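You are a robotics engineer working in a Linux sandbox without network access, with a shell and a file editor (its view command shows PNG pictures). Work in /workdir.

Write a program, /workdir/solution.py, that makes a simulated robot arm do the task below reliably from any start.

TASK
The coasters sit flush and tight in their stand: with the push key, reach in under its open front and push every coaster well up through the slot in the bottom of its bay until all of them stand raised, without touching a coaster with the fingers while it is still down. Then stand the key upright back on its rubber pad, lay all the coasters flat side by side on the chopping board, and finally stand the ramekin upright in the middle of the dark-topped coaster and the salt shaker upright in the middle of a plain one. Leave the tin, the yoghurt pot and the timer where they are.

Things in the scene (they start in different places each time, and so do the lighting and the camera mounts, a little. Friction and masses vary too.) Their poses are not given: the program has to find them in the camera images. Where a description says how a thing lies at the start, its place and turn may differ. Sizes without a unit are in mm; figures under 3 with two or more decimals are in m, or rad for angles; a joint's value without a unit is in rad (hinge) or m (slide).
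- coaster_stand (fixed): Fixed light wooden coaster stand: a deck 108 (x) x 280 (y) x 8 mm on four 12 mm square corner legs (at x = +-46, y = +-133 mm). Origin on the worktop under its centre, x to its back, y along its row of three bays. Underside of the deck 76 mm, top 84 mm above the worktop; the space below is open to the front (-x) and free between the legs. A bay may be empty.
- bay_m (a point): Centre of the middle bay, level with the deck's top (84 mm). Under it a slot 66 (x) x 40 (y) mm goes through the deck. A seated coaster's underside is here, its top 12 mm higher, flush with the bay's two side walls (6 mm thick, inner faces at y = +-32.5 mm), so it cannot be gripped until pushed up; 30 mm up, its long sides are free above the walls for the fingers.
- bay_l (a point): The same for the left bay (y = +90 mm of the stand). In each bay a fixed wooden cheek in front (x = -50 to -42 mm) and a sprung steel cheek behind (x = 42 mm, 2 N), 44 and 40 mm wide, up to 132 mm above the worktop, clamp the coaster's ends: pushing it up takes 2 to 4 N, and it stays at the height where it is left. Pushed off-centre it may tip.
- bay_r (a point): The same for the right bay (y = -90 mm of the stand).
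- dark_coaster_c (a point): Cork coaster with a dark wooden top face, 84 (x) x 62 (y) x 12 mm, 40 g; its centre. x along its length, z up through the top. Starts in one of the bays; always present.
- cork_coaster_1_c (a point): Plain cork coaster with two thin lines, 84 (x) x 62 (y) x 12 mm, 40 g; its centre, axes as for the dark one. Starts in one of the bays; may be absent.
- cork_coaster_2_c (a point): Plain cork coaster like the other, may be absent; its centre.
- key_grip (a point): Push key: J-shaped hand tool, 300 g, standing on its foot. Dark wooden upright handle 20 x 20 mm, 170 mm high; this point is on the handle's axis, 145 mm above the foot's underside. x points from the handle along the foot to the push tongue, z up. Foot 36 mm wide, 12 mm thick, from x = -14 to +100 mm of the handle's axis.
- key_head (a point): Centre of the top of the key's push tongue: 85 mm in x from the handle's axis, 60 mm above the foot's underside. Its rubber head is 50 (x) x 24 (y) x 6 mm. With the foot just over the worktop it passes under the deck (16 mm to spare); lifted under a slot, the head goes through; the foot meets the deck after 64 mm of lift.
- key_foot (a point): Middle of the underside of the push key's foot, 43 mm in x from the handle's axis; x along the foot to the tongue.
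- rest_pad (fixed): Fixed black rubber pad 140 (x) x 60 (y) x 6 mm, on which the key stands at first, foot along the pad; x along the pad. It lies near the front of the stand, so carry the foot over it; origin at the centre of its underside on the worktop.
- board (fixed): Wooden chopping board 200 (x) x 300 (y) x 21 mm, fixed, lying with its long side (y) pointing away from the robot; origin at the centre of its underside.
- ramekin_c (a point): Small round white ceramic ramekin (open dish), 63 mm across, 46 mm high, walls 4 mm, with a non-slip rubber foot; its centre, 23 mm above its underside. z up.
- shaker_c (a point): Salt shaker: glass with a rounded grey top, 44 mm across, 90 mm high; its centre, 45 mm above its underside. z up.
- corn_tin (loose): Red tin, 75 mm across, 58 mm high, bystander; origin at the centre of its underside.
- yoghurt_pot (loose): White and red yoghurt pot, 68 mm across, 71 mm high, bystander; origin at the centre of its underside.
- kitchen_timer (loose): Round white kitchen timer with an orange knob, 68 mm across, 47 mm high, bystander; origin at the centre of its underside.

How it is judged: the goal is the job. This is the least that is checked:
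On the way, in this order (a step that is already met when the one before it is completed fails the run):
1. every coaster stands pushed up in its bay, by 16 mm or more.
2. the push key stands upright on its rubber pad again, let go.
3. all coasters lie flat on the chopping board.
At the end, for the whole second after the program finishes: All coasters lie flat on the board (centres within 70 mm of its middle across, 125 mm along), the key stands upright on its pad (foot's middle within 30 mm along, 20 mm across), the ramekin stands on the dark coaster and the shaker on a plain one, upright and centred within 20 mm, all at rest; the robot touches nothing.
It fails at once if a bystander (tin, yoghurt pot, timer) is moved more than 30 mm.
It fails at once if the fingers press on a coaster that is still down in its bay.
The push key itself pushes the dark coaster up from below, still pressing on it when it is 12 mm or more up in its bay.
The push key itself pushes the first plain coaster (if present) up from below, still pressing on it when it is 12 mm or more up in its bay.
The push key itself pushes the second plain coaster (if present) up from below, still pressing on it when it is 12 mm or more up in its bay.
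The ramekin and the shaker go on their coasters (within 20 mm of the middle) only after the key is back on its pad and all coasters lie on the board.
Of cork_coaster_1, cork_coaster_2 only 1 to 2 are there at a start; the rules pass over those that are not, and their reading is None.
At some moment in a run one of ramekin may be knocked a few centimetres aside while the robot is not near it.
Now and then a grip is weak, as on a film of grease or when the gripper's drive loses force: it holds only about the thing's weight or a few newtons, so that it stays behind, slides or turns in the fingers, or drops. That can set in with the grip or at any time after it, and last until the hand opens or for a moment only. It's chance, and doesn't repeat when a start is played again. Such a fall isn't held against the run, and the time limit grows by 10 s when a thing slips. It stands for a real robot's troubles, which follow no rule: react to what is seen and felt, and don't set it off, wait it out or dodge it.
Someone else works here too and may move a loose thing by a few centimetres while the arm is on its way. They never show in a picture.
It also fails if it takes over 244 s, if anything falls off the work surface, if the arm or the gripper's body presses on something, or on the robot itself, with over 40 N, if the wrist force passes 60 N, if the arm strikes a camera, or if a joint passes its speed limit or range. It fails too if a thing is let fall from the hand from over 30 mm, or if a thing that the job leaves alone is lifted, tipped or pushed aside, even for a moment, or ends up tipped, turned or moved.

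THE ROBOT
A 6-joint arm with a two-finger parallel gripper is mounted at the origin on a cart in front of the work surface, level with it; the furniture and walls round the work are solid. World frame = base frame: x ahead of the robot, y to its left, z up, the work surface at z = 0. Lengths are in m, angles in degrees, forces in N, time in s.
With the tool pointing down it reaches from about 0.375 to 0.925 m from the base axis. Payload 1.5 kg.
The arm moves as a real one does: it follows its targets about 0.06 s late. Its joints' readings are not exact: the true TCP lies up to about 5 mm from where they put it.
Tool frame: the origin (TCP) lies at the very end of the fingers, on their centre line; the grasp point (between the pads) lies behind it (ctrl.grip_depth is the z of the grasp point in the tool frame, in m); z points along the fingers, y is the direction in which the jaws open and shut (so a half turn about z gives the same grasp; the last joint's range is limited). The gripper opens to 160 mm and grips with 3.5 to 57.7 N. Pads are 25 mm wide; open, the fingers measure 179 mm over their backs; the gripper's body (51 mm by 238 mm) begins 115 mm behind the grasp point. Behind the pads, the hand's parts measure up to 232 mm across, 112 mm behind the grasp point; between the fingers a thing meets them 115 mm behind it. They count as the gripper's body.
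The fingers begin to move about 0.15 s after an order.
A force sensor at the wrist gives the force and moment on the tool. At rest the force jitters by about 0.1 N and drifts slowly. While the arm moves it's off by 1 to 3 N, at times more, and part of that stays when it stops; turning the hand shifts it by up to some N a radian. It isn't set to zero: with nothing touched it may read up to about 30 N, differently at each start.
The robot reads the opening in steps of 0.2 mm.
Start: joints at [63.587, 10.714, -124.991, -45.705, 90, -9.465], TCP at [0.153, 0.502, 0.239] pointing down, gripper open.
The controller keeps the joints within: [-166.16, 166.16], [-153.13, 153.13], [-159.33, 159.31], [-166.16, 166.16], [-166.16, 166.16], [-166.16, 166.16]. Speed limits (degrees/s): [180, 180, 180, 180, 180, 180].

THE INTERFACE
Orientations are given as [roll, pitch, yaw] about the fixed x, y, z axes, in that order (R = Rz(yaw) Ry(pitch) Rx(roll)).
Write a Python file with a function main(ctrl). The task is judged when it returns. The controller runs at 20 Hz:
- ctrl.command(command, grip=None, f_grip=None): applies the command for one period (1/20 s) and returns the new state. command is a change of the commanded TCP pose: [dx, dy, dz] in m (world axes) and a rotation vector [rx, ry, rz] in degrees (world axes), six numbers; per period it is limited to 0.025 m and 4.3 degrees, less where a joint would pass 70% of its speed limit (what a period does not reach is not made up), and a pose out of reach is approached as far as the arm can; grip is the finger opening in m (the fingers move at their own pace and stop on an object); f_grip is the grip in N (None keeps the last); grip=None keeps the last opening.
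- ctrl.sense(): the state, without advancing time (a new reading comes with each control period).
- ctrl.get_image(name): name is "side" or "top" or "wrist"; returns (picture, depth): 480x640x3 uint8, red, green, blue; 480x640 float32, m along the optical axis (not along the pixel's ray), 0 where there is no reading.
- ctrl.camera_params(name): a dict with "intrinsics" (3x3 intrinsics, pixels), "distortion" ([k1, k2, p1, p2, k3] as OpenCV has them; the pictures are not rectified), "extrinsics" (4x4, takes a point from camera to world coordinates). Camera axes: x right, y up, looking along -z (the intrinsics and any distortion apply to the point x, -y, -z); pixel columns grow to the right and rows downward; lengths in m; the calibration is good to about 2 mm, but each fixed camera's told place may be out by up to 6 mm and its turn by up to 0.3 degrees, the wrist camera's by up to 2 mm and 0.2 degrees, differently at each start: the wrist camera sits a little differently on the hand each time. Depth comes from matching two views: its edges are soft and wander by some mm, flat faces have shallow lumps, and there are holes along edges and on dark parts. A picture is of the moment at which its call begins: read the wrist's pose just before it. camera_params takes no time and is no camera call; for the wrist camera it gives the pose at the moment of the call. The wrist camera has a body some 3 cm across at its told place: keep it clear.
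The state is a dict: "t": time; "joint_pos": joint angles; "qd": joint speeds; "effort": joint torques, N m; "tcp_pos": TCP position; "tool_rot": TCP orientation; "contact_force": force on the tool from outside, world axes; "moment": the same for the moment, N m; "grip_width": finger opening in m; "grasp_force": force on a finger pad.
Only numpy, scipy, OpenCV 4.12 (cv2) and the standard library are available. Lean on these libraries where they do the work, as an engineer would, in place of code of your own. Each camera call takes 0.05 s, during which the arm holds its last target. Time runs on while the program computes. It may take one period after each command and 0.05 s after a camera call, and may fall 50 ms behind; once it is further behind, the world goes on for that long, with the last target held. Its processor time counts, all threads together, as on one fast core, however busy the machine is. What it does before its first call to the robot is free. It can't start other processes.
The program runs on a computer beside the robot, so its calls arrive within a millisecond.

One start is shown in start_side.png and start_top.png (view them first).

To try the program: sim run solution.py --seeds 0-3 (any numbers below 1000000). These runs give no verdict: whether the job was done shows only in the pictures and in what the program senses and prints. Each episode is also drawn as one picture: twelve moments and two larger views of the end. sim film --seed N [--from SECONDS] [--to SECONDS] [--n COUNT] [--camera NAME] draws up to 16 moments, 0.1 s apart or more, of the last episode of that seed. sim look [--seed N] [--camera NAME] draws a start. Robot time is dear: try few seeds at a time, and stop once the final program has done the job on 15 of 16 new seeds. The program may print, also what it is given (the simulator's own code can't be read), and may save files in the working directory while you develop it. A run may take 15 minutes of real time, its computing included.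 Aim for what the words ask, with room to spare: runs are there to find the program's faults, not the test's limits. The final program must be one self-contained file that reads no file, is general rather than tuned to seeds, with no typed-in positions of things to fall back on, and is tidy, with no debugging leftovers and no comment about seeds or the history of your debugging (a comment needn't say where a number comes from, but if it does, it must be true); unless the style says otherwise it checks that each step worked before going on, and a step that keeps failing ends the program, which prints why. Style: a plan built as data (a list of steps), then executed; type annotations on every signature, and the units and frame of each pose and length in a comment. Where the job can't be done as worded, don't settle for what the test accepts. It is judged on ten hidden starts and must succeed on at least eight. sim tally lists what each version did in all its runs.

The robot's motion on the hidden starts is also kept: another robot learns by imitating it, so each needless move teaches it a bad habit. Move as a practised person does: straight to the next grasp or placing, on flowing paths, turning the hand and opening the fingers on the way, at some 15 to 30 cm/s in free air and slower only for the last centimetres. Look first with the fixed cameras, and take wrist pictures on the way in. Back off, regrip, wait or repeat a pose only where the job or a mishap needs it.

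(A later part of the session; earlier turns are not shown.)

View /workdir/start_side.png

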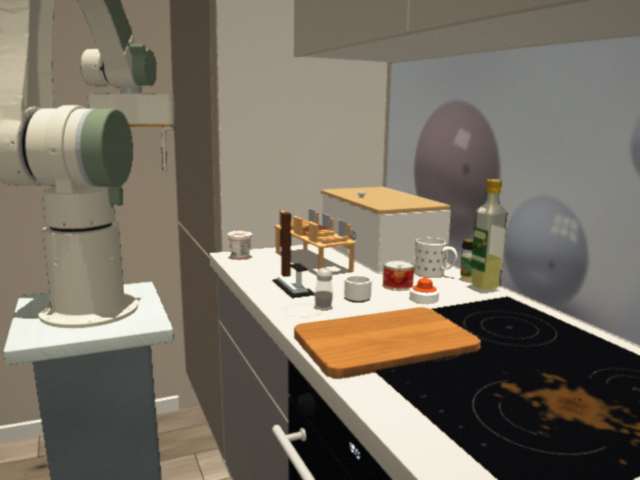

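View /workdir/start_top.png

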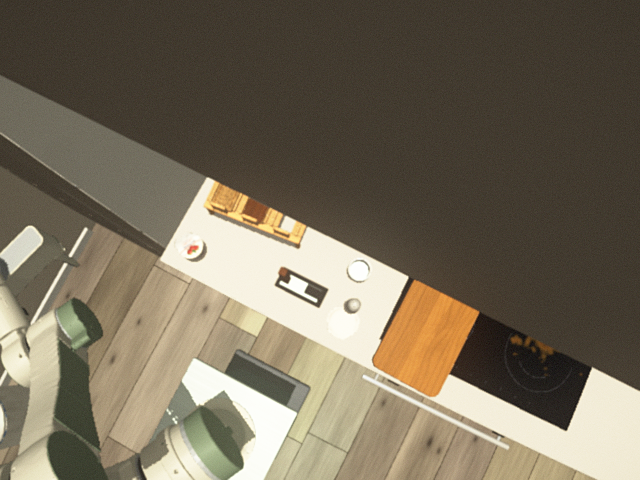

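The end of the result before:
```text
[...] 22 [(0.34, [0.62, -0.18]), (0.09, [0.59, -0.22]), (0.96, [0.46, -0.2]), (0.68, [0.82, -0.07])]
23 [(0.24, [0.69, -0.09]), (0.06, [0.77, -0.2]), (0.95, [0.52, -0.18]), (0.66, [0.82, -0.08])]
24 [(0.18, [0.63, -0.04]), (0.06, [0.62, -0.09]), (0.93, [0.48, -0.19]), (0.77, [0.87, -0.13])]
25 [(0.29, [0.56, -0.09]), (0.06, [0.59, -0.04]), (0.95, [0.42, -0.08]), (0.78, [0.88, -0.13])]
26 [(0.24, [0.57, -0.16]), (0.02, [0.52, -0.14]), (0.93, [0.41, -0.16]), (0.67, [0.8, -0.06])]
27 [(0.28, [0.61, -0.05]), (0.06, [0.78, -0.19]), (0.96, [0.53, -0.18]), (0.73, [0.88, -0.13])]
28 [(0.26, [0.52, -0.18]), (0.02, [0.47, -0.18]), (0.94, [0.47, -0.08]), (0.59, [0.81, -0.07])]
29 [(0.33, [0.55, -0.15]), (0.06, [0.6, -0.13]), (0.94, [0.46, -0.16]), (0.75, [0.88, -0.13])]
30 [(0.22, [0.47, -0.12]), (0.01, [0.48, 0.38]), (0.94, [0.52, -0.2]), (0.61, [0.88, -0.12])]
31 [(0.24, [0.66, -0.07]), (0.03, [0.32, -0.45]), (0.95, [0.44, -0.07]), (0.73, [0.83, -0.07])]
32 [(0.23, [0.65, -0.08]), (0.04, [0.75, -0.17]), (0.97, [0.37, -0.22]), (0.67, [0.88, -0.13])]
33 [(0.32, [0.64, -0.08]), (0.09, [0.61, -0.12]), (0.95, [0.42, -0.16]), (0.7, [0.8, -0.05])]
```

```bash
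cd /workdir; python3 - <<'E'
s=open('solution.py').read()
s=s.replace("level.colours[:, 0] > 1.5 * level.colours[:, 1] + 2]","level.colours[:, 0] > 1.33 * level.colours[:, 1] + 2]")
s=s.replace("(blue < 0.62 * red)","(blue < 0.68 * red)")
s=s.replace("if score > 0.3 else None","if score > 0.1 else None")
open('solution.py','w').write(s)
E
cat > t.py <<'E'
from off import *
import itertools
np.set_printoptions(linewidth=200,precision=3,suppress=True)
G=[(90,0,.1),(90,-6,.1),(90,-6,.13),(90,0,.13),(90,10,.13),(90,15,.11),(0,10,.1),(0,15,.1),(0,15,.12)]
print(G)
for seed in range(40):
    sc=scene(seed);sc.heights[:,S.cells(np.array([0,0.3]))[1]:]*=sc.heights[:,S.cells(np.array([0,0.3]))[1]:]<0.08
    sp=S.Space(sc,sc.key);row=[]
    for yaw,pitch,h in G:
        r=S.KeyRouter(sp,S.pose_at(0,0,h,np.radians(yaw),np.radians(pitch)))
        pl=np.array([r.place(sc.key.pose)]+[[-.085,b,.011,0] for b in S.BAYS]+[[-.085,0,.011,-a] for a in (.5,1,1.57)]+[[-.085,-.16,.011,-a] for a in (.8,1.57)])
        hp=r.hand_poses(pl);re=S.reach_margin(hp[:,:3],hp[:,3:]);wall=min(sc.wall-S.to_outer(p,S.BODY_PROBES)[:,1].max() for p in hp)
        row.append('%3d/%3d/%3d'%(min(re[:4].min()*1000,99),min(re[4:].min()*1000,99),min(wall*1000,99)))
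    print('%2d'%seed,sc.stand.pose[:2],sc.key.pose[:2],' | '.join(row))
E
OMP_NUM_THREADS=1 OPENBLAS_NUM_THREADS=1 python3 t.py
```

```text
[(90, 0, 0.1), (90, -6, 0.1), (90, -6, 0.13), (90, 0, 0.13), (90, 10, 0.13), (90, 15, 0.11), (0, 10, 0.1), (0, 15, 0.1), (0, 15, 0.12)]
 0 [0.521 0.202] [ 0.486 -0.007]  74/ 54/-10 |  63/ 23/  8 |  71/ 29/  8 |  81/ 62/-10 |  99/ 99/-46 |  99/ 99/-63 |  99/ 46/-37 |  99/ 45/-36 |  99/ 50/-36
 1 [0.473 0.076] [0.554 0.148]  19/ 25/ 99 |  21/ -7/ 99 |  31/  0/ 99 |  29/ 34/ 99 |  26/ 69/ 88 |  21/ 80/ 72 |  77/ 20/ 95 |  99/ 20/ 94 |  99/ 26/ 94
 2 [0.545 0.138] [0.436 0.15 ]  89/ 95/ 65 |  59/ 64/ 84 |  63/ 69/ 84 |  96/ 99/ 65 |  99/ 99/ 29 |  99/ 99/ 13 |  84/ 99/ 35 |  83/ 95/ 34 |  87/ 99/ 34
 3 [0.557 0.023] [ 0.448 -0.003]  76/ 99/ 99 |  45/ 71/ 99 |  50/ 76/ 99 |  83/ 99/ 99 |  99/ 99/ 99 |  99/ 99/ 99 |  77/ 99/ 99 |  80/ 99/ 99 |  85/ 99/ 99
 4 [0.577 0.176] [0.417 0.102]  57/ 99/ 17 |  27/ 78/ 36 |  32/ 83/ 36 |  65/ 99/ 17 |  99/ 99/-18 |  99/ 99/-35 |  51/ 99/ -9 |  50/ 99/ -8 |  55/ 99/ -8
 5 [0.548 0.164] [ 0.467 -0.014]  90/ 74/ 24 |  64/ 43/ 43 |  69/ 49/ 43 |  97/ 82/ 24 |  99/ 99/-11 |  99/ 99/-27 |  99/ 70/ -1 |  99/ 70/  0 |  99/ 75/  0
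 6 [0.561 0.072] [0.447 0.148]  99/ 99/ 99 |  70/ 74/ 99 |  75/ 79/ 99 |  99/ 99/ 99 |  99/ 99/ 89 |  99/ 99/ 72 |  83/ 99/ 96 |  76/ 99/ 97 |  80/ 99/ 97
 7 [0.593 0.205] [0.443 0.134]  91/ 99/ -3 |  61/ 99/ 15 |  66/ 99/ 15 |  98/ 99/ -3 |  99/ 99/-39 |  99/ 99/-55 |  80/ 99/-31 |  77/ 99/-30 |  81/ 99/-30
 8 [0.442 0.125] [ 0.426 -0.094]  -3/  4/ 79 |   0/-27/ 99 |  12/-18/ 99 |   8/ 15/ 79 |   6/ 47/ 44 |   1/ 58/ 27 |  56/ -1/ 46 |  86/ -2/ 44 |  94/  5/ 44
 9 [0.593 0.105] [0.447 0.111]  89/ 99/ 94 |  59/ 99/ 99 |  63/ 99/ 99 |  96/ 99/ 94 |  99/ 99/ 58 |  99/ 99/ 42 |  80/ 99/ 66 |  78/ 99/ 66 |  82/ 99/ 66
10 [0.559 0.187] [0.438 0.031]  67/ 91/ 10 |  36/ 60/ 29 |  41/ 65/ 29 |  74/ 98/ 10 |  99/ 99/-25 |  99/ 99/-41 |  61/ 86/-16 |  60/ 85/-15 |  64/ 90/-15
11 [0.59  0.085] [0.423 0.042]  54/ 99/ 99 |  22/ 99/ 99 |  28/ 99/ 99 |  62/ 99/ 99 |  99/ 99/ 86 |  99/ 99/ 69 |  51/ 99/ 88 |  52/ 99/ 86 |  58/ 99/ 86
12 [0.593 0.161] [ 0.506 -0.085]  99/ 99/ 39 |  99/ 99/ 58 |  99/ 99/ 58 |  99/ 99/ 39 |  99/ 99/  3 |  99/ 99/-12 |  99/ 99/ 11 |  99/ 99/ 11 |  99/ 99/ 11
13 [0.583 0.145] [ 0.428 -0.001]  56/ 99/ 46 |  25/ 85/ 65 |  30/ 90/ 65 |  64/ 99/ 46 |  99/ 99/ 10 |  99/ 99/ -5 |  61/ 99/ 19 |  66/ 99/ 19 |  71/ 99/ 19
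14 [0.58  0.128] [0.44  0.093]  78/ 99/ 81 |  48/ 99/ 99 |  53/ 99/ 99 |  85/ 99/ 81 |  99/ 99/ 45 |  99/ 99/ 28 |  65/ 99/ 48 |  60/ 99/ 47 |  64/ 99/ 47
15 [0.542 0.071] [0.449 0.078]  85/ 91/ 99 |  55/ 60/ 99 |  60/ 65/ 99 |  92/ 98/ 99 |  94/ 99/ 99 |  89/ 99/ 84 |  76/ 92/ 99 |  74/ 94/ 99 |  78/ 99/ 99
16 [0.603 0.199] [ 0.523 -0.098]  99/ 99/ -6 |  99/ 99/ 12 |  99/ 99/ 12 |  99/ 99/ -6 |  99/ 99/-42 |  99/ 99/-59 |  99/ 99/-34 |  99/ 99/-34 |  99/ 99/-34
17 [0.521 0.055] [0.415 0.121]  60/ 69/ 99 |  30/ 38/ 99 |  35/ 44/ 99 |  68/ 77/ 99 |  71/ 99/ 99 |  66/ 99/ 91 |  51/ 66/ 99 |  49/ 66/ 99 |  53/ 72/ 99
18 [0.588 0.058] [0.461 0.064]  94/ 99/ 99 |  63/ 99/ 99 |  68/ 99/ 99 |  99/ 99/ 99 |  99/ 99/ 99 |  99/ 99/ 87 |  98/ 99/ 99 |  99/ 99/ 99 |  99/ 99/ 99
19 [0.56  0.053] [0.442 0.032]  71/ 99/ 99 |  40/ 75/ 99 |  45/ 80/ 99 |  78/ 99/ 99 |  99/ 99/ 99 |  99/ 99/ 96 |  78/ 99/ 99 |  83/ 99/ 99 |  88/ 99/ 99
20 [0.491 0.145] [ 0.42  -0.072]  39/ 37/ 57 |  23/  5/ 76 |  29/ 12/ 76 |  48/ 46/ 57 |  55/ 86/ 21 |  55/ 99/  4 |  65/ 45/ 27 |  72/ 41/ 27 |  78/ 46/ 27
21 [0.575 0.011] [0.474 0.095]  99/ 99/ 99 |  83/ 88/ 99 |  87/ 93/ 99 |  99/ 99/ 99 |  99/ 99/ 99 |  99/ 99/ 99 |  97/ 99/ 99 |  91/ 99/ 99 |  94/ 99/ 99
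22 [0.598 0.02 ] [0.46  0.047]  91/ 99/ 99 |  60/ 99/ 99 |  65/ 99/ 99 |  98/ 99/ 99 |  99/ 99/ 99 |  99/ 99/ 99 |  87/ 99/ 99 |  87/ 99/ 99 |  91/ 99/ 99
23 [0.554 0.071] [0.441 0.18 ]  93/ 95/ 78 |  76/ 64/ 78 |  81/ 70/ 78 |  99/ 99/ 78 |  99/ 99/ 76 |  99/ 99/ 67 |  90/ 96/ 92 |  84/ 94/ 93 |  87/ 98/ 93
24 [0.492 0.178] [ 0.429 -0.044]  46/ 38/ 24 |  28/  6/ 43 |  33/ 13/ 43 |  55/ 47/ 24 |  66/ 90/-11 |  68/ 99/-28 |  70/ 42/ -5 |  78/ 46/ -5 |  83/ 52/ -5
25 [0.536 0.192] [0.432 0.115]  75/ 70/  5 |  45/ 39/ 24 |  50/ 44/ 24 |  83/ 78/  5 |  99/ 99/-30 |  99/ 99/-47 |  65/ 65/-22 |  62/ 64/-21 |  67/ 69/-21
26 [0.556 0.182] [0.419 0.021]  48/ 90/ 15 |  17/ 59/ 34 |  22/ 65/ 34 |  56/ 98/ 15 |  99/ 99/-20 |  99/ 99/-36 |  56/ 87/-11 |  63/ 87/-10 |  69/ 92/-10
27 [0.471 0.143] [ 0.427 -0.046]  17/ 12/ 54 |  14/-20/ 73 |  24/-12/ 73 |  27/ 22/ 54 |  37/ 64/ 18 |  38/ 78/  2 |  74/ 18/ 26 |  85/ 19/ 26 |  91/ 24/ 26
28 [0.57  0.076] [0.44  0.114]  83/ 99/ 99 |  53/ 89/ 99 |  58/ 93/ 99 |  90/ 99/ 99 |  99/ 99/ 99 |  99/ 99/ 87 |  75/ 99/ 99 |  73/ 99/ 99 |  77/ 99/ 99
29 [0.54 0.09] [0.432 0.142]  83/ 92/ 99 |  53/ 61/ 99 |  57/ 66/ 99 |  90/ 99/ 99 |  97/ 99/ 87 |  91/ 99/ 70 |  72/ 95/ 86 |  68/ 99/ 83 |  72/ 99/ 83
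30 [0.454 0.113] [0.54  0.129]   2/  8/ 91 |   4/-24/ 99 |  16/-15/ 99 |  13/ 18/ 91 |  14/ 52/ 55 |  10/ 63/ 39 |  61/  5/ 60 |  92/  3/ 59 |  99/ 10/ 59
31 [0.584 0.179] [ 0.506 -0.025]  99/ 99/ 25 |  99/ 99/ 44 |  99/ 99/ 44 |  99/ 99/ 25 |  99/ 99/-10 |  99/ 99/-27 |  99/ 99/ -5 |  99/ 99/ -5 |  99/ 99/ -5
32 [0.456 0.054] [0.559 0.107]  -3/  3/ 99 |   0/-28/ 99 |  11/-19/ 99 |   7/ 14/ 99 |   6/ 47/ 99 |   1/ 57/ 89 |  55/ -1/ 99 |  85/ -2/ 99 |  93/  4/ 99
33 [0.498 0.19 ] [ 0.528 -0.018]  51/ 35/  8 |  43/  3/ 28 |  51/ 10/ 28 |  59/ 44/  8 |  77/ 92/-26 |  81/ 99/-43 |  99/ 32/-18 |  99/ 33/-18 |  99/ 39/-18
34 [0.584 0.059] [ 0.469 -0.041]  99/ 99/ 99 |  69/ 99/ 99 |  74/ 99/ 99 |  99/ 99/ 99 |  99/ 99/ 99 |  99/ 99/ 89 |  99/ 99/ 99 |  99/ 99/ 99 |  99/ 99/ 99
35 [0.527 0.06 ] [ 0.421 -0.018]  50/ 75/ 99 |  19/ 43/ 99 |  24/ 49/ 99 |  58/ 82/ 99 |  79/ 99/ 99 |  73/ 99/ 95 |  50/ 76/ 99 |  52/ 79/ 99 |  58/ 85/ 99
36 [0.446 0.102] [0.55  0.109] -14/-15/ 91 | -15/-49/ 99 |  -2/-38/ 99 |  -2/ -3/ 91 |   4/ 35/ 55 |   2/ 47/ 39 |  45/ -8/ 63 |  75/-13/ 64 |  84/ -6/ 64
37 [0.589 0.085] [0.487 0.087]  99/ 99/ 99 |  93/ 99/ 99 |  97/ 99/ 99 |  99/ 99/ 99 |  99/ 99/ 85 |  99/ 99/ 69 |  99/ 99/ 91 |  99/ 99/ 90 |  99/ 99/ 90
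38 [0.586 0.082] [0.435 0.029]  64/ 99/ 99 |  33/ 99/ 99 |  38/ 99/ 99 |  72/ 99/ 99 |  99/ 99/ 82 |  99/ 99/ 65 |  67/ 99/ 88 |  70/ 99/ 88 |  75/ 99/ 88
39 [0.515 0.202] [ 0.47  -0.014]  72/ 56/ -3 |  64/ 25/ 15 |  71/ 31/ 15 |  79/ 65/ -3 |  96/ 99/-39 |  99/ 99/-56 |  99/ 53/-32 |  99/ 54/-31 |  99/ 59/-31
```

```bash
cd /workdir; python3 - <<'E'
s=open('solution.py').read()
s=s.replace('''    pose: Array | None = None  # world frame; None until it has been seen
''','''    pose: Array | None = None  # world frame; None until it has been seen
    lost: bool = False  # it has to be looked for; `pose` is only where it was last known
''')
s=s.replace('''    """Something did not go as planned; the step may be tried again."""
''','''    """Something did not go as planned; the step may be tried again."""


class Bump(Mishap):
    """The hand met a force that it did not expect."""
''')
s=s.replace('raise Mishap(f"the hand met','raise Bump(f"the hand met')
s=s.replace('''    def tighten_corner(''','''    def steer(self, goal: Array, periods: int) -> None:
        """Bend the queued path within `periods` so that it ends at the hand pose `goal`."""
        change = goal - self.end
        self.queue.extend([self.end] * (periods - len(self.queue)))
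        self.queue = deque(pose + min(1, (i + 1) / periods) * change
                           for i, pose in enumerate(self.queue))

    def tighten_corner(''')
s=s.replace('''    def run(self, left''','''    def breathe(self) -> None:
        """Keep a motion going between two spells of computing."""
        if self.queue:
            self.tick()

    def run(self, left''')
s+='''

@dataclass
class Grip:
    """How a thing is to be taken."""
    hand: Array  # hand pose in the thing's frame
    width: float  # m, the thing between the pads
    opening: float  # m, the fingers on the way in and out
    force: float  # N


# Hand poses in the key's frame, best first: jaws along the foot; the same leaning away from the
# cabinet; jaws across the foot and leaning outwards, for a stand close to the robot.
KEY_GRASPS = [pose_at(z=0.1, yaw=np.pi / 2), pose_at(z=0.105, yaw=np.pi / 2, pitch=np.radians(-7)),
              pose_at(z=0.1, pitch=np.radians(15))]


def grip_for_key(scene: Scene, space: Space) -> Grip:
    """The first grasp with which the hand has room at the key and at every bay."""
    margins = []  # m
    for grasp in KEY_GRASPS:
        bays = [compose(scene.stand.pose, pose_at(-KEY_HEAD[0], bay, CARRY_HEIGHT)) for bay in BAYS]
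        hands = np.array([compose(key, grasp) for key in (scene.key.pose, *bays)])
        widest = max(to_outer(hand, BODY_PROBES)[:, 1].max() for hand in hands)
        margins.append(min(scene.wall - widest, reach_margin(hands[:, :3], hands[:, 3:]).min(), 0.015))
    grasp = KEY_GRASPS[np.argmax(margins)]
    roomy = space.room(compose(scene.key.pose, grasp)[None], finger_probes(0.046))[0] > 0.004
    return Grip(grasp, 0.02, 0.046 if roomy else 0.034, 50.0)


def grip_in_bay(scene: Scene, coaster: Coaster) -> Grip:
    """Across the coaster's width. Next to the cabinet the hand stays to one side, so that the
    closing fingers draw the coaster to it between the cheeks, and leans away if that is not enough.
    """
    hand = pose_at(z=0.002)
    widest = to_outer(compose(coaster.pose, hand), BODY_PROBES)[:, 1].max()
    excess = max(widest + WALL_GAP - scene.wall, 0)  # m
    shift = min(excess, 0.028)  # m
    hand += pose_at(y=-shift, roll=np.arcsin(min((excess - shift) / BODY_START, 0.3)))
    return Grip(hand, 0.062, 0.078 + 2 * shift, 20.0)


def roomiest(space: Space, hands: Array, probes: Array, yaw: float) -> int:
    """Which of the hand poses has room for `probes` with the least turn from `yaw` (rad)."""
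    room = space.room(hands, probes)
    best = int(np.argmax(np.minimum(room, 0.014) - 0.003 * np.abs(hands[:, 3] - yaw)))
    if room[best] < 0.001:
        raise Mishap("there is no room for the hand")
    return best


def choose_grip(scene: Scene, space: Space, thing: Thing, yaw: float) -> Grip:
    """How to take a thing, with the hand now turned to `yaw` (rad)."""
    if thing is scene.key:
        return grip_for_key(scene, space)
    if isinstance(thing, Coaster) and scene.in_bay(thing):
        return grip_in_bay(scene, thing)
    width = 2 * thing.shape.high[1]  # m
    opening = width + 0.018  # m
    if isinstance(thing, Coaster):
        return Grip(pose_at(z=0.003), width, opening, 20.0)
    height = 0.012 if thing is scene.ramekin else 0.018  # m, fingertips over its underside
    turns = np.r_[yaw, np.radians(np.arange(-100, 101, 10))]
    hands = np.array([pose_at(*thing.pose[:2], thing.pose[2] + height, turn) for turn in turns])
    hand = hands[roomiest(space, hands, np.r_[BODY_PROBES, finger_probes(opening)], yaw)]
    return Grip(compose(invert(thing.pose), hand), width, opening, 25.0)


# ----------------------------------------------------------------------------------------- the job

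PICK_HOVER, PLACE_HOVER = 0.04, 0.03  # m over a thing's top or its place at the last look
LOOK_HEIGHT = 0.22  # m, world z of the TCP for a wide look
SLIP = 0.0035  # m that a held thing may seem to have moved in the fingers


class Job:
    """The skills that the steps of the plan are made of."""

    def __init__(self, ctrl: Any) -> None:
        self.ctrl, self.arm = ctrl, Arm(ctrl)
        self.wrist = Camera(ctrl, "wrist", 2)
        self.scene = Scene([Camera(ctrl, name, 1).cloud() for name in ("side", "top")])
        for _ in range(8):  # the arm sags at the start until it has had some commands
            self.arm.tick()
        self.arm.synchronise()
        self.held: Thing | None = None
        self.grip: Grip | None = None  # of the held thing, or of the one to be taken
        self.seen_from = self.arm.pose  # hand pose at the last wrist picture

    def look(self) -> Cloud:
        """Take a wrist picture without stopping; gives its points other than hand and worktop."""
        self.arm.state = self.ctrl.sense()
        self.seen_from, half = self.arm.pose, self.arm.width / 2
        cloud = self.wrist.cloud()
        x, y, z = to_local(self.seen_from, cloud.points).T
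        fingers = (z > -0.005) & (np.abs(y) > half - 0.001) & (np.abs(y) < half + 0.03)
        body = (z > 0.1) & (np.abs(y) < BODY_HALF + 0.01)
        if self.held is not None:
            self.held.pose = compose(self.seen_from, invert(self.grip.hand))
        cloud = self.scene.take_in(cloud[~((fingers | body) & (np.abs(x) < 0.032))], self.held)
        self.arm.breathe()
        return cloud

    def probes(self) -> Array:
        """Points (m, hand frame) that stand for the hand and what it holds."""
        if self.held is None:
            return np.r_[BODY_PROBES, finger_probes(self.arm.width), finger_probes(self.arm.opening)]
        return np.r_[BODY_PROBES, finger_probes(self.arm.width),
                     to_local(self.grip.hand, PROBES[self.held.shape])]

    def travel(self, space: Space, goal: Array, rise: float = 0.02) -> None:
        """Queue a clear curve to a hand pose, slowing towards its end."""
        curve = space.arch(self.arm.end, goal, self.probes(), rise)
        to_go = np.linalg.norm(curve[:, :3] - goal[:3], axis=1)  # m
        self.arm.add(curve, np.minimum(NEAR_SPEED + 3 * to_go, FREE_SPEED))

    def hover_pose(self, thing: Thing) -> Array:
        """The hand pose from which the hand comes straight down on a thing."""
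        hand = compose(thing.pose, self.grip.hand)
        return raised(hand, thing.pose[2] + thing.shape.high[2] + PICK_HOVER - hand[2])

    def search(self, thing: Thing) -> None:
        """Look for a lost thing from high over where it was last known."""
        x, y = thing.pose[:2]
        view = pose_at(np.clip(x, self.scene.edge + 0.07, self.scene.cupboard[0]),
                       min(y, self.scene.wall - BODY_HALF - 0.03), LOOK_HEIGHT)
        self.travel(Space(self.scene), view)
        self.arm.finish(early=3)
        if not self.scene.find(thing, self.look(), 0.3):
            raise Mishap(f"the {thing.name} is not to be seen where it could be taken")
        thing.lost = False

    def pick(self, thing: Thing) -> None:
        """Take a thing, aiming again from a wrist picture on the way down."""
        arm, scene = self.arm, self.scene
        if thing.pose is None:
            thing.pose = scene.spot(thing, scene.heights, 0)
            if thing.pose is None:
                thing.pose, thing.lost = (scene.stand.pose + scene.board.pose) / 2, True
        if thing.lost:
            self.search(thing)
        for _ in range(4):
            space = Space(scene, thing)
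            self.grip = choose_grip(scene, space, thing, arm.end[3])
            arm.opening = self.grip.opening
            arm.breathe()
            self.travel(Space(scene), self.hover_pose(thing))
            aim = compose(thing.pose, self.grip.hand)
            arm.run(left=arm.add([aim], NEAR_SPEED) - 1)
            self.see(thing)
            if isinstance(thing, Coaster):
                self.grip = choose_grip(scene, space, thing, aim[3])
                arm.opening = self.grip.opening
            hand = compose(thing.pose, self.grip.hand)
            if np.linalg.norm((hand - aim) * [1, 1, 1, 0.05, 0.05, 0.05]) < 0.014:
                arm.steer(hand, 3)
                break
            arm.queue.clear()
            arm.add([raised(arm.end, 0.01)], NEAR_SPEED)
        else:
            raise Mishap(f"the {thing.name} does not stay where it is seen")
        self.take(thing)

    def see(self, thing: Thing) -> None:
        """Find a thing that is not in the hand in a new wrist picture."""
        cloud = self.look()
        if not self.scene.find(thing, cloud):
            thing.lost = True
            raise Mishap(f"the {thing.name} is not where it should be")
        if thing is self.scene.key and self.scene.pad.pose is None:
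            self.scene.find_pad(cloud)
        if isinstance(thing, Coaster):
            self.scene.refine(self.scene.stand, cloud)

    def take(self, thing: Thing) -> None:
        """Close the fingers on a thing as the hand arrives, and check that they hold it."""
        arm = self.arm
        arm.finish(early=4)
        arm.close(self.grip.force)
        if abs(arm.width - self.grip.width) > 0.005:
            thing.lost = True
            raise Mishap(f"the fingers closed to {arm.width * 1000:.0f} mm on the {thing.name}")
        self.scene.erase(thing)
        in_hand = invert(self.grip.hand)
        in_hand[1] = 0  # the jaws centre what they hold
        self.held, self.grip.hand, arm.held_width = thing, invert(in_hand), arm.width

    def slip(self, cloud: Cloud) -> float:
        """How far (m) the held thing has moved in the fingers; the grip is corrected if it has."""
        thing, expected = self.held, self.held.pose
        if not self.scene.follow(thing, cloud):
            raise Mishap(f"the {thing.name} is not to be seen in the hand")
        if isinstance(thing.shape, Turned):
            thing.pose[3] = expected[3]
        probes = PROBES[thing.shape]
        moved = np.linalg.norm(to_outer(thing.pose, probes) - to_outer(expected, probes), axis=1).max()
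        if moved > SLIP:
            self.grip.hand = compose(invert(thing.pose), self.seen_from)
        return moved

    def set_down(self, rise: float) -> None:
        """End the queued descent, let go, queue a retreat and see where the thing stands."""
        arm, thing, goal = self.arm, self.held, self.arm.end
        arm.force_limit = NEAR_FORCE
        try:
            arm.finish(early=3)
        except Bump:
            if np.linalg.norm((arm.target - goal)[:3]) > 0.006:
                raise
            arm.halt()
        arm.force_limit = FREE_FORCE
        arm.release(min(self.grip.opening, self.grip.width + 0.026))
        thing.pose, self.held = compose(arm.pose, invert(self.grip.hand)), None
        arm.add([raised(arm.end, thing.pose[2] + thing.shape.high[2] + rise - arm.end[2])],
                KEY_SPEED)
        arm.run(left=2)
        self.see(thing)

    def check_key(self, cloud: Cloud) -> None:
        """Make sure that the key sits in the fingers as it did."""
        if self.slip(cloud) > SLIP:
            raise Mishap("the key has slipped in the fingers")

    def lift_key(self) -> KeyRouter:
        """Have the key in the hand at its carrying height; gives a router for it."""
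        arm, scene = self.arm, self.scene
        if self.held is not scene.key:
            self.pick(scene.key)
        key = compose(arm.end, invert(self.grip.hand))
        lift = scene.stand.pose[2] + CARRY_HEIGHT - key[2]  # m
        if lift > 0.002:
            arm.add([raised(arm.end, lift)], TOUCH_SPEED)
            arm.tighten_corner()
        return KeyRouter(Space(scene, scene.key), self.grip.hand)

    def carry_key(self, router: KeyRouter, goal: Array) -> None:
        """Carry the key to a place (see KeyRouter) and check it as it arrives."""
        arm = self.arm
        start = router.place(compose(arm.end, invert(self.grip.hand)))
        arm.add(router.route(start, goal, arm.breathe), KEY_SPEED)
        arm.tighten_corner(3)
        arm.run(left=1)
        cloud = self.look()
        self.check_key(cloud)
        self.scene.refine(self.scene.stand, cloud)

    # The steps, each with the test of whether it is done.

    def survey(self) -> None:
        """Head for the key, passing where the wrist camera sees the whole stand."""
        arm, scene = self.arm, self.scene
        space = Space(scene)
        self.grip = grip_for_key(scene, space)
        arm.opening = self.grip.opening
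        hover, (x, y) = self.hover_pose(scene.key), scene.stand.pose[:2]
        view = pose_at(np.clip(hover[0] - 0.03, x - 0.16, x),
                       min(np.clip(hover[1] + 0.08, y - 0.11, y + 0.11), scene.wall - 0.16),
                       LOOK_HEIGHT + 0.01)
        arm.add(space.arch(arm.end, view, self.probes()), FREE_SPEED)
        before = len(arm.queue)
        self.travel(space, hover, rise=0)
        arm.run(left=max(len(arm.queue) - before - 3, 0))
        cloud = self.look()
        for _ in range(2):
            scene.refine(scene.stand, cloud)
            arm.breathe()
        scene.find_seated_coasters(cloud)
        if scene.find(scene.key, cloud):
            scene.find_pad(cloud)

    def surveyed(self) -> bool:
        """Whether the coasters are known."""
        return bool(self.scene.coasters)

    def push_up(self, coaster: Coaster) -> None:
        """Bring the key under a coaster, push it up, see how it stands and come down again."""
        arm, scene = self.arm, self.scene
        router = self.lift_key()
        place = router.under(coaster.bay)
        self.carry_key(router, place)
        low = compose(compose(scene.stand.pose, pose_at(*place)), self.grip.hand)
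        arm.steer(low, 1)
        arm.add([raised(low, DECK_TOP + PUSH_LIFT - KEY_HEAD[2] - CARRY_HEIGHT)], NEAR_SPEED * 0.7)
        arm.finish(early=2)
        cloud = self.look()
        seen = scene.find(coaster, cloud, 0.01)
        self.check_key(cloud)
        arm.add([low], NEAR_SPEED)
        arm.tighten_corner()
        lift = to_local(scene.stand.pose, coaster.pose[:3])[2] - DECK_TOP  # m
        coaster.pushed = seen and lift > PUSH_LIFT - 0.007
        if not coaster.pushed:
            raise Mishap(f"the {coaster.name} is not seen well raised")

    def is_pushed(self, coaster: Coaster) -> bool:
        """Whether a coaster has been seen raised."""
        return coaster.pushed

    def return_key(self) -> None:
        """Stand the key in the middle of its pad."""
        scene = self.scene
        router = self.lift_key()
        if scene.pad.pose is None:
            raise Mishap("the pad has not been seen")
        rest = compose(raised(scene.pad.pose, PAD.high[2]), invert(KEY_FOOT))
        self.carry_key(router, router.place(raised(rest, CARRY_HEIGHT - PAD.high[2])))
        self.arm.add([compose(rest, self.grip.hand)], TOUCH_SPEED)
        self.set_down(0.02)

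    def key_is_back(self) -> bool:
        """Whether the key stands free on its pad."""
        key, pad = self.scene.key, self.scene.pad
        if self.held is key or key.lost:
            return False
        x, y, z, yaw = compose(invert(pad.pose), compose(key.pose, KEY_FOOT))[:4]
        return abs(x) < 0.02 and abs(y) < 0.012 and abs(z - PAD.high[2]) < 0.004 and abs(yaw) < 0.3

    def carry_over(self, thing: Thing, base: Thing, spot: Array) -> None:
        """Stand a thing at `spot`, a pose in the frame of `base`, and see how it stands."""
        arm, scene = self.arm, self.scene
        if self.held is not thing:
            self.pick(thing)
            in_bay = isinstance(thing, Coaster) and scene.in_bay(thing)
            clear = scene.stand.pose[2] + STAND.high[2] if in_bay else thing.pose[2]  # m, world z
            arm.add([raised(arm.end, clear + 0.015 - thing.pose[2])], NEAR_SPEED)
        space = Space(scene, thing)
        arm.breathe()
        yaw = None  # rad, of the hand as it sets down a round thing
        if isinstance(thing.shape, Turned):
            turns = np.r_[arm.end[3], np.radians(np.arange(-100, 101, 10))]
            hands = np.array([self.placing_pose(base, spot, turn) for turn in turns])
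            probes = np.r_[BODY_PROBES, finger_probes(self.grip.opening)]
            yaw = turns[roomiest(space, hands + pose_at(z=0.01), probes, arm.end[3])]
        hand = self.placing_pose(base, spot, yaw)
        self.travel(space, raised(hand, PLACE_HOVER))
        if isinstance(base, Coaster):
            while arm.queue and np.hypot(*(arm.target - hand)[:2]) > 0.125:
                arm.tick()
            scene.find(base, self.look())
            hand = self.placing_pose(base, spot, yaw)
            arm.steer(raised(hand, PLACE_HOVER), max(len(arm.queue), 4))
        arm.run(left=arm.add([raised(hand, 0.006), hand], np.array([NEAR_SPEED, TOUCH_SPEED])))
        cloud = self.look()
        self.slip(cloud)
        scene.refine(scene.board, cloud)
        hand = self.placing_pose(base, spot, yaw)
        arm.steer(hand, 3 + int(np.linalg.norm(hand - arm.end) / 0.03))
        self.set_down(0.035)

    def placing_pose(self, base: Thing, spot: Array, yaw: float | None) -> Array:
        """The hand pose that stands the held thing at `spot` of `base`, turned to `yaw` (rad)."""
        goal = levelled(compose(base.pose, spot))
        if yaw is not None:
            goal[3] = yaw - self.grip.hand[3]
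        hand = compose(goal, self.grip.hand)
        tips = to_outer(hand, finger_probes(self.grip.width + 0.02))[:, 2].min()  # m, world z
        return raised(hand, max(goal[2] + 0.001 - tips, 0))

    def lay(self, coaster: Coaster, along: float) -> None:
        """Lay a coaster on the board's centre line, `along` (m) from its middle."""
        self.carry_over(coaster, self.scene.board, pose_at(along, 0, BOARD.high[2]))

    def lies_on_board(self, coaster: Coaster) -> bool:
        """Whether a coaster lies flat and well within the board."""
        pose = compose(invert(self.scene.board.pose), coaster.pose)
        return (self.held is not coaster and not coaster.lost and tilt(pose) < 0.08
                and abs(pose[0]) < 0.117 and abs(pose[1]) < 0.055
                and abs(pose[2] - BOARD.high[2]) < 0.005)

    def stand_on(self, thing: Thing, coaster: Coaster) -> None:
        """Stand the ramekin or the shaker in the middle of a coaster."""
        self.carry_over(thing, coaster, pose_at(z=COASTER.high[2]))

    def stands_on(self, thing: Thing, coaster: Coaster) -> bool:
        """Whether a thing stands free in the middle of a coaster."""
        if self.held is thing or thing.lost or thing.pose is None:
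            return False
        x, y, z = to_local(coaster.pose, thing.pose[:3])
        return np.hypot(x, y) < 0.012 and abs(z - COASTER.high[2]) < 0.006

    def recover(self) -> None:
        """After a mishap: stop, ease off, and get to where the step can start again."""
        arm, thing = self.arm, self.held
        arm.halt()
        force = arm.state["contact_force"] - arm.bias  # N
        gone = thing is not None and arm.width < arm.held_width - 0.006
        arm.force_limit, arm.held_width = np.inf, None if gone else arm.held_width
        if np.linalg.norm(force) > 6:
            arm.add([arm.end + pose_at(*(0.004 * force / np.linalg.norm(force)))], TOUCH_SPEED)
            arm.finish()
        arm.force_limit = FREE_FORCE
        if gone:
            thing.pose = levelled(compose(arm.pose, invert(self.grip.hand)))
            thing.lost, self.held = True, None
        if self.held is None:
            arm.release(self.grip.opening)
            arm.add([raised(arm.end, np.clip(LOOK_HEIGHT - arm.end[2], 0, 0.1))], KEY_SPEED)
        elif self.held is self.scene.key:
            self.regrip_key()

    def regrip_key(self) -> None:
        """Stand the key down where it is and take it afresh."""
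        arm, scene, key = self.arm, self.scene, self.scene.key
        self.slip(self.look())
        foot = to_local(scene.pad.pose, to_outer(key.pose, PROBES[KEY][:14]))
        on_pad = np.any(np.all(np.abs(foot[:, :2]) < PAD.high[:2], axis=1))
        rest = pose_at(*key.pose[:2], scene.floor + on_pad * PAD.high[2], key.pose[3])
        arm.add([compose(rest, self.grip.hand)], TOUCH_SPEED)
        arm.finish(early=3)
        arm.release(0.034)
        self.held, key.pose = None, rest
        if not scene.follow(key, self.look()):
            key.lost = True
            raise Mishap("the key is not where it was stood down")
        key.pose = levelled(key.pose)
        self.grip = grip_for_key(scene, Space(scene, key))
        arm.add([compose(key.pose, self.grip.hand)], NEAR_SPEED)
        self.take(key)

    def withdraw(self) -> None:
        """Lift the hand well clear and bring it to rest."""
        self.arm.add([raised(self.arm.end, 0.02)], NEAR_SPEED)
        self.arm.finish()


# ---------------------------------------------------------------------------------------- the plan

ATTEMPTS = 5  # times that a step may be tried
COASTER_PITCH = 0.1  # m between the coasters' middles on the board


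@dataclass(eq=False)
class Step:
    """A skill, the test of whether it is done, and what both apply to."""
    title: str
    act: Callable[[], None]
    done: Callable[[], bool]
    attempts: int = 0


def build_plan(job: Job) -> list[Step]:
    """The steps of the job for the coasters that the survey has found."""
    scene = job.scene
    dark = next(coaster for coaster in scene.coasters if coaster.dark)
    plain = [coaster for coaster in scene.coasters if not coaster.dark]
    row = [plain[0], dark, *plain[1:]]  # on the board, away from the robot
    along = {coaster: COASTER_PITCH * (i - (len(row) - 1) / 2) for i, coaster in enumerate(row)}
    return [
        *(Step(f"push up the {c.name}", partial(job.push_up, c), partial(job.is_pushed, c))
          for c in reversed(scene.coasters)),
        Step("stand the key on its pad", job.return_key, job.key_is_back),
        *(Step(f"lay the {c.name} on the board", partial(job.lay, c, along[c]),
               partial(job.lies_on_board, c)) for c in scene.coasters),
        *(Step(f"stand the {thing.name} on the {c.name}", partial(job.stand_on, thing, c),
               partial(job.stands_on, thing, c))
          for thing, c in ((scene.ramekin, dark), (scene.shaker, plain[0]))),
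    ]


def execute(job: Job, plan: Sequence[Step]) -> None:
    """Always do the first step that is not done; a step that keeps failing ends the job."""
    trouble: Mishap | None = None
    while step := next((step for step in plan if not step.done()), None):
        step.attempts += 1
        if step.attempts > ATTEMPTS:
            raise Mishap(f"could not {step.title}: {trouble or 'its check kept failing'}")
        try:
            if trouble is not None:
                job.recover()
            print(f"{job.arm.state['t']:6.1f} s  {step.title}")
            step.act()
            trouble = None
        except Mishap as mishap:
            trouble = mishap
            print(f"{job.arm.state['t']:6.1f} s  mishap: {mishap}")


def main(ctrl: Any) -> None:
    """Do the job, or say why it could not be done."""
    try:
        job = Job(ctrl)
        execute(job, [Step("survey the stand on the way to the key", job.survey, job.surveyed)])
        execute(job, build_plan(job))
        job.withdraw()
        print(f"{job.arm.state['t']:6.1f} s  done")
    except Mishap as mishap:
        print(f"stopped: {mishap}")
'''
open('solution.py','w').write(s)
E
cat > mkdev.py <<'E'
"""dev.py = solution.py + a recorder (states, pictures, traces)."""
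import sys
s=open('/workdir/solution.py').read()
s+='''

_main=main
def main(ctrl):
    import pickle,time,traceback,sys
    rec={'cmd':[],'pics':[],'ev':[]}
    class W:
        grip_depth=ctrl.grip_depth
        def sense(s): return ctrl.sense()
        def camera_params(s,n):
            s.p=ctrl.camera_params(n); return s.p
        def get_image(s,n):
            st=ctrl.sense(); r=ctrl.get_image(n); rec['pics'].append((n,st,s.p,r[0],r[1])); return r
        def command(s,c,g=None,f=None):
            st=ctrl.command(c,g,f); rec['cmd'].append((np.array(c),g,f,st)); return st
    def trace(cls,name):
        f=getattr(cls,name)
        def g(self,*a,**k):
            th=a[0] if a and isinstance(a[0],Thing) else None
            b=None if th is None or th.pose is None else th.pose.copy()
            t0=time.process_time(); r=f(self,*a,**k)
            rec['ev'].append((ctrl.sense()['t'],name,len(rec['pics'])-1,th and th.name,b,None if th is None or th.pose is None else th.pose.copy(),r if isinstance(r,(bool,float,np.floating)) else None,time.process_time()-t0))
            if cls is Scene: rec['scene']=self
            return r
        setattr(cls,name,g)
    for n in ('find','follow','refine','take_in'): trace(Scene,n)
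    trace(Job,'slip'); trace(Space,'__init__'); trace(Space,'arch'); trace(KeyRouter,'route')
    try: _main(W())
    except Exception: traceback.print_exc(file=sys.stdout)
    sc=rec.pop('scene',None)
    if sc: rec['final']={t.name:t.pose for t in [sc.stand,sc.board,sc.key,sc.pad,sc.ramekin,sc.shaker,*sc.coasters]};rec['heights']=sc.heights;rec['wall']=sc.wall;rec['floor']=sc.floor
    fn=f'/workdir/data/r_{time.time():.3f}.pkl'; pickle.dump(rec,open(fn,'wb')); print('REC',fn)
'''
open('/workdir/dev.py','w').write(s)
E
cat > run.sh <<'E'
#!/bin/bash
cd /workdir; python3 mkdev.py; sim run dev.py --seeds $1 > last.txt; python3 - <<'P'
import re,os
t=open('/workdir/last.txt').read()
for blk in re.split(r'(?m)^(?=seed \d+:)',t):
    m=re.match(r'seed (\d+):',blk);f=re.search(r'REC (\S+)',blk)
    if m and f: os.rename(f[1],f'/workdir/data/run{m[1]}.pkl')
print(re.sub(r'.*REC.*\n','',t))
P
cat last.txt >> all.txt
E
chmod +x run.sh
cat > t.py <<'E'
from off import *
np.set_printoptions(linewidth=200,precision=3,suppress=True)
ims=[]
for seed in range(40):
    sc=scene(seed);k=S.cells(np.array([0,0.3]))[1];sc.heights[:,k:]*=sc.heights[:,k:]<0.08
    sc.heights[S.footprint(sc.key.pose,S.KEY.low,S.KEY.high,0.04)&(sc.heights<2)&~S.footprint(sc.spot(sc.shaker,sc.heights,1),S.SHAKER.low,S.SHAKER.high)]=0
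    sc.heights[sc.heights<0.026]*=0.75
    sp=S.Space(sc,sc.key);g=S.grip_for_key(sc,sp);r=S.KeyRouter(sp,g.hand);im=draw(sc);o=[]
    for b,col in ((0.09,(0,255,255)),(-0.09,(255,255,0))):
        t=time.process_time();st=r.place(sc.key.pose);st[2]=0.011
        try: hp=r.route(st,r.under(b),lambda:None)
        except S.Mishap as e: o.append(str(e));continue
        t=time.process_time()-t;ks=np.array([S.compose(h,S.invert(g.hand)) for h in hp])
        o.append('t%.2f len %.2f room %.3f z %.3f yawoff %.0f'%(t,np.linalg.norm(np.diff(hp[:,:3],axis=0),axis=1).sum(),sp.room(hp,r.probes).min(),ks[:,2].max(),np.degrees(r.under(b)[3])))
        px=lambda p:np.round((p[:,:2]-S.MAP_ORIGIN)[:,::-1]/S.CELL*2).astype(np.int32)
        cv2.polylines(im,[px(ks)],False,col,2)
        for kp in ks[::3]: cv2.polylines(im,[px(S.to_outer(kp,np.array([[0,0,0],[.11,0,0]])))],False,col,1)
    print(seed,np.degrees(g.hand[3:5]),g.opening,o)
    im=crop(im);cv2.putText(im,str(seed),(5,20),0,.7,(255,255,255),2);ims.append(im)
for k in (0,1): cv2.imwrite(f'm{k}.png',np.vstack([np.hstack(ims[i:i+4]) for i in range(20*k,20*k+20,4)]))
E
OMP_NUM_THREADS=1 OPENBLAS_NUM_THREADS=1 python3 t.py
```

View /workdir/m1.png

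```text
0 [90. -7.] 0.046 ['t0.34 len 0.33 room 0.006 z 0.011 yawoff 8', 't0.30 len 0.29 room 0.006 z 0.011 yawoff 0']
1 [90.  0.] 0.046 ['t0.36 len 0.48 room 0.002 z 0.148 yawoff 0', 't0.35 len 0.67 room 0.010 z 0.056 yawoff 0']
2 [90.  0.] 0.046 ['t0.00 len 0.08 room 0.006 z 0.011 yawoff 0', 't0.00 len 0.11 room 0.006 z 0.011 yawoff 0']
3 [90.  0.] 0.046 ['t0.00 len 0.11 room 0.010 z 0.011 yawoff 0', 't0.27 len 0.08 room 0.010 z 0.011 yawoff 0']
4 [90.  0.] 0.046 ['t0.00 len 0.19 room 0.006 z 0.011 yawoff 0', 't0.25 len 0.11 room 0.006 z 0.011 yawoff 0']
5 [90.  0.] 0.046 ['t0.28 len 0.29 room 0.006 z 0.011 yawoff 0', 't0.29 len 0.24 room 0.010 z 0.011 yawoff 0']
6 [90.  0.] 0.046 ['t0.00 len 0.04 room 0.009 z 0.011 yawoff 0', 't0.00 len 0.16 room 0.010 z 0.011 yawoff 0']
7 [90. -7.] 0.046 ['t0.00 len 0.18 room 0.006 z 0.011 yawoff 0', 't0.25 len 0.10 room 0.009 z 0.011 yawoff 0']
8 [ 0. 15.] 0.046 ['t0.29 len 0.33 room 0.006 z 0.011 yawoff 0', 't0.28 len 0.30 room 0.009 z 0.011 yawoff 0']
9 [90.  0.] 0.046 ['t0.00 len 0.11 room 0.009 z 0.011 yawoff 0', 't0.26 len 0.11 room 0.006 z 0.011 yawoff 0']
10 [90. -7.] 0.046 ['t0.29 len 0.26 room 0.009 z 0.011 yawoff 0', 't0.28 len 0.19 room 0.010 z 0.011 yawoff 0']
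11 [90.  0.] 0.046 ['t0.00 len 0.15 room 0.009 z 0.011 yawoff 0', 't0.27 len 0.11 room 0.010 z 0.011 yawoff 0']
12 [90.  0.] 0.046 ['t0.26 len 0.35 room 0.009 z 0.011 yawoff 0', 't0.26 len 0.27 room 0.006 z 0.011 yawoff 0']
13 [90.  0.] 0.046 ['t0.26 len 0.26 room 0.006 z 0.011 yawoff 0', 't0.26 len 0.16 room 0.010 z 0.011 yawoff 0']
14 [90.  0.] 0.046 ['t0.00 len 0.13 room 0.010 z 0.011 yawoff 0', 't0.27 len 0.09 room 0.006 z 0.011 yawoff 0']
15 [90.  0.] 0.046 ['t0.28 len 0.08 room 0.010 z 0.011 yawoff 0', 't0.28 len 0.11 room 0.006 z 0.011 yawoff 0']
16 [90. -7.] 0.046 ['t0.30 len 0.40 room 0.010 z 0.011 yawoff 0', 't0.29 len 0.32 room 0.010 z 0.011 yawoff 0']
17 [90.  0.] 0.046 ['t0.00 len 0.03 room 0.010 z 0.011 yawoff 0', 't0.00 len 0.16 room 0.010 z 0.011 yawoff 0']
18 [90.  0.] 0.046 ['t0.00 len 0.10 room 0.006 z 0.011 yawoff 0', 't0.26 len 0.10 room 0.010 z 0.011 yawoff 0']
19 [90.  0.] 0.046 ['t0.00 len 0.12 room 0.006 z 0.011 yawoff 0', 't0.27 len 0.09 room 0.009 z 0.011 yawoff 0']
20 [90.  0.] 0.046 ['t0.29 len 0.31 room 0.006 z 0.011 yawoff 0', 't0.27 len 0.29 room 0.010 z 0.011 yawoff 0']
21 [90.  0.] 0.046 ['t0.00 len 0.02 room 0.006 z 0.011 yawoff 0', 't0.00 len 0.17 room 0.006 z 0.011 yawoff 0']
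22 [90.  0.] 0.046 ['there is no clear way for the key', 't0.27 len 0.19 room 0.004 z 0.011 yawoff 0']
23 [90.  0.] 0.046 ['t0.00 len 0.04 room 0.010 z 0.011 yawoff 0', 't0.00 len 0.19 room 0.009 z 0.011 yawoff 0']
24 [90.  0.] 0.046 ['t0.28 len 0.32 room 0.006 z 0.011 yawoff 0', 't0.28 len 0.28 room 0.010 z 0.011 yawoff 0']
25 [90. -7.] 0.046 ['t0.27 len 0.18 room 0.006 z 0.011 yawoff 0', 't0.27 len 0.14 room 0.006 z 0.011 yawoff 0']
26 [90.  0.] 0.046 ['t0.27 len 0.27 room 0.010 z 0.011 yawoff 0', 't0.27 len 0.19 room 0.010 z 0.011 yawoff 0']
27 [90.  0.] 0.046 ['t0.29 len 0.31 room 0.010 z 0.011 yawoff 0', 't0.29 len 0.29 room 0.010 z 0.011 yawoff 0']
28 [90.  0.] 0.046 ['t0.00 len 0.05 room 0.009 z 0.011 yawoff 0', 't0.00 len 0.15 room 0.006 z 0.011 yawoff 0']
29 [90.  0.] 0.046 ['t0.00 len 0.03 room 0.006 z 0.011 yawoff 0', 't0.00 len 0.16 room 0.006 z 0.011 yawoff 0']
30 [ 0. 15.] 0.034 ['t0.40 len 0.62 room 0.010 z 0.056 yawoff 0', 't0.38 len 0.60 room 0.009 z 0.057 yawoff 0']
31 [90.  0.] 0.046 ['t0.27 len 0.30 room 0.006 z 0.011 yawoff 0', 't0.28 len 0.23 room 0.009 z 0.011 yawoff 0']
32 [ 0. 15.] 0.046 ['t0.37 len 0.65 room 0.006 z 0.011 yawoff 0', 't0.37 len 0.61 room 0.006 z 0.011 yawoff 0']
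33 [90. -7.] 0.046 ['t0.31 len 0.38 room 0.009 z 0.011 yawoff 0', 't0.32 len 0.35 room 0.010 z 0.011 yawoff 0']
34 [90.  0.] 0.046 ['t0.28 len 0.20 room 0.010 z 0.011 yawoff 0', 't0.28 len 0.14 room 0.010 z 0.011 yawoff 0']
35 [90.  0.] 0.046 ['t0.00 len 0.16 room 0.007 z 0.011 yawoff 0', 't0.27 len 0.12 room 0.006 z 0.011 yawoff 0']
36 [ 0. 15.] 0.046 ['t0.39 len 0.46 room 0.010 z 0.148 yawoff 0', 't0.37 len 0.60 room 0.010 z 0.148 yawoff 0']
37 [90.  0.] 0.046 ['t0.00 len 0.09 room 0.006 z 0.011 yawoff 0', 't0.29 len 0.10 room 0.010 z 0.011 yawoff 0']
38 [90.  0.] 0.046 ['t0.00 len 0.16 room 0.010 z 0.011 yawoff 0', 't0.30 len 0.08 room 0.010 z 0.011 yawoff 0']
39 [90. -7.] 0.046 ['t0.28 len 0.33 room 0.006 z 0.011 yawoff 0', 't0.28 len 0.29 room 0.010 z 0.011 yawoff 0']
```

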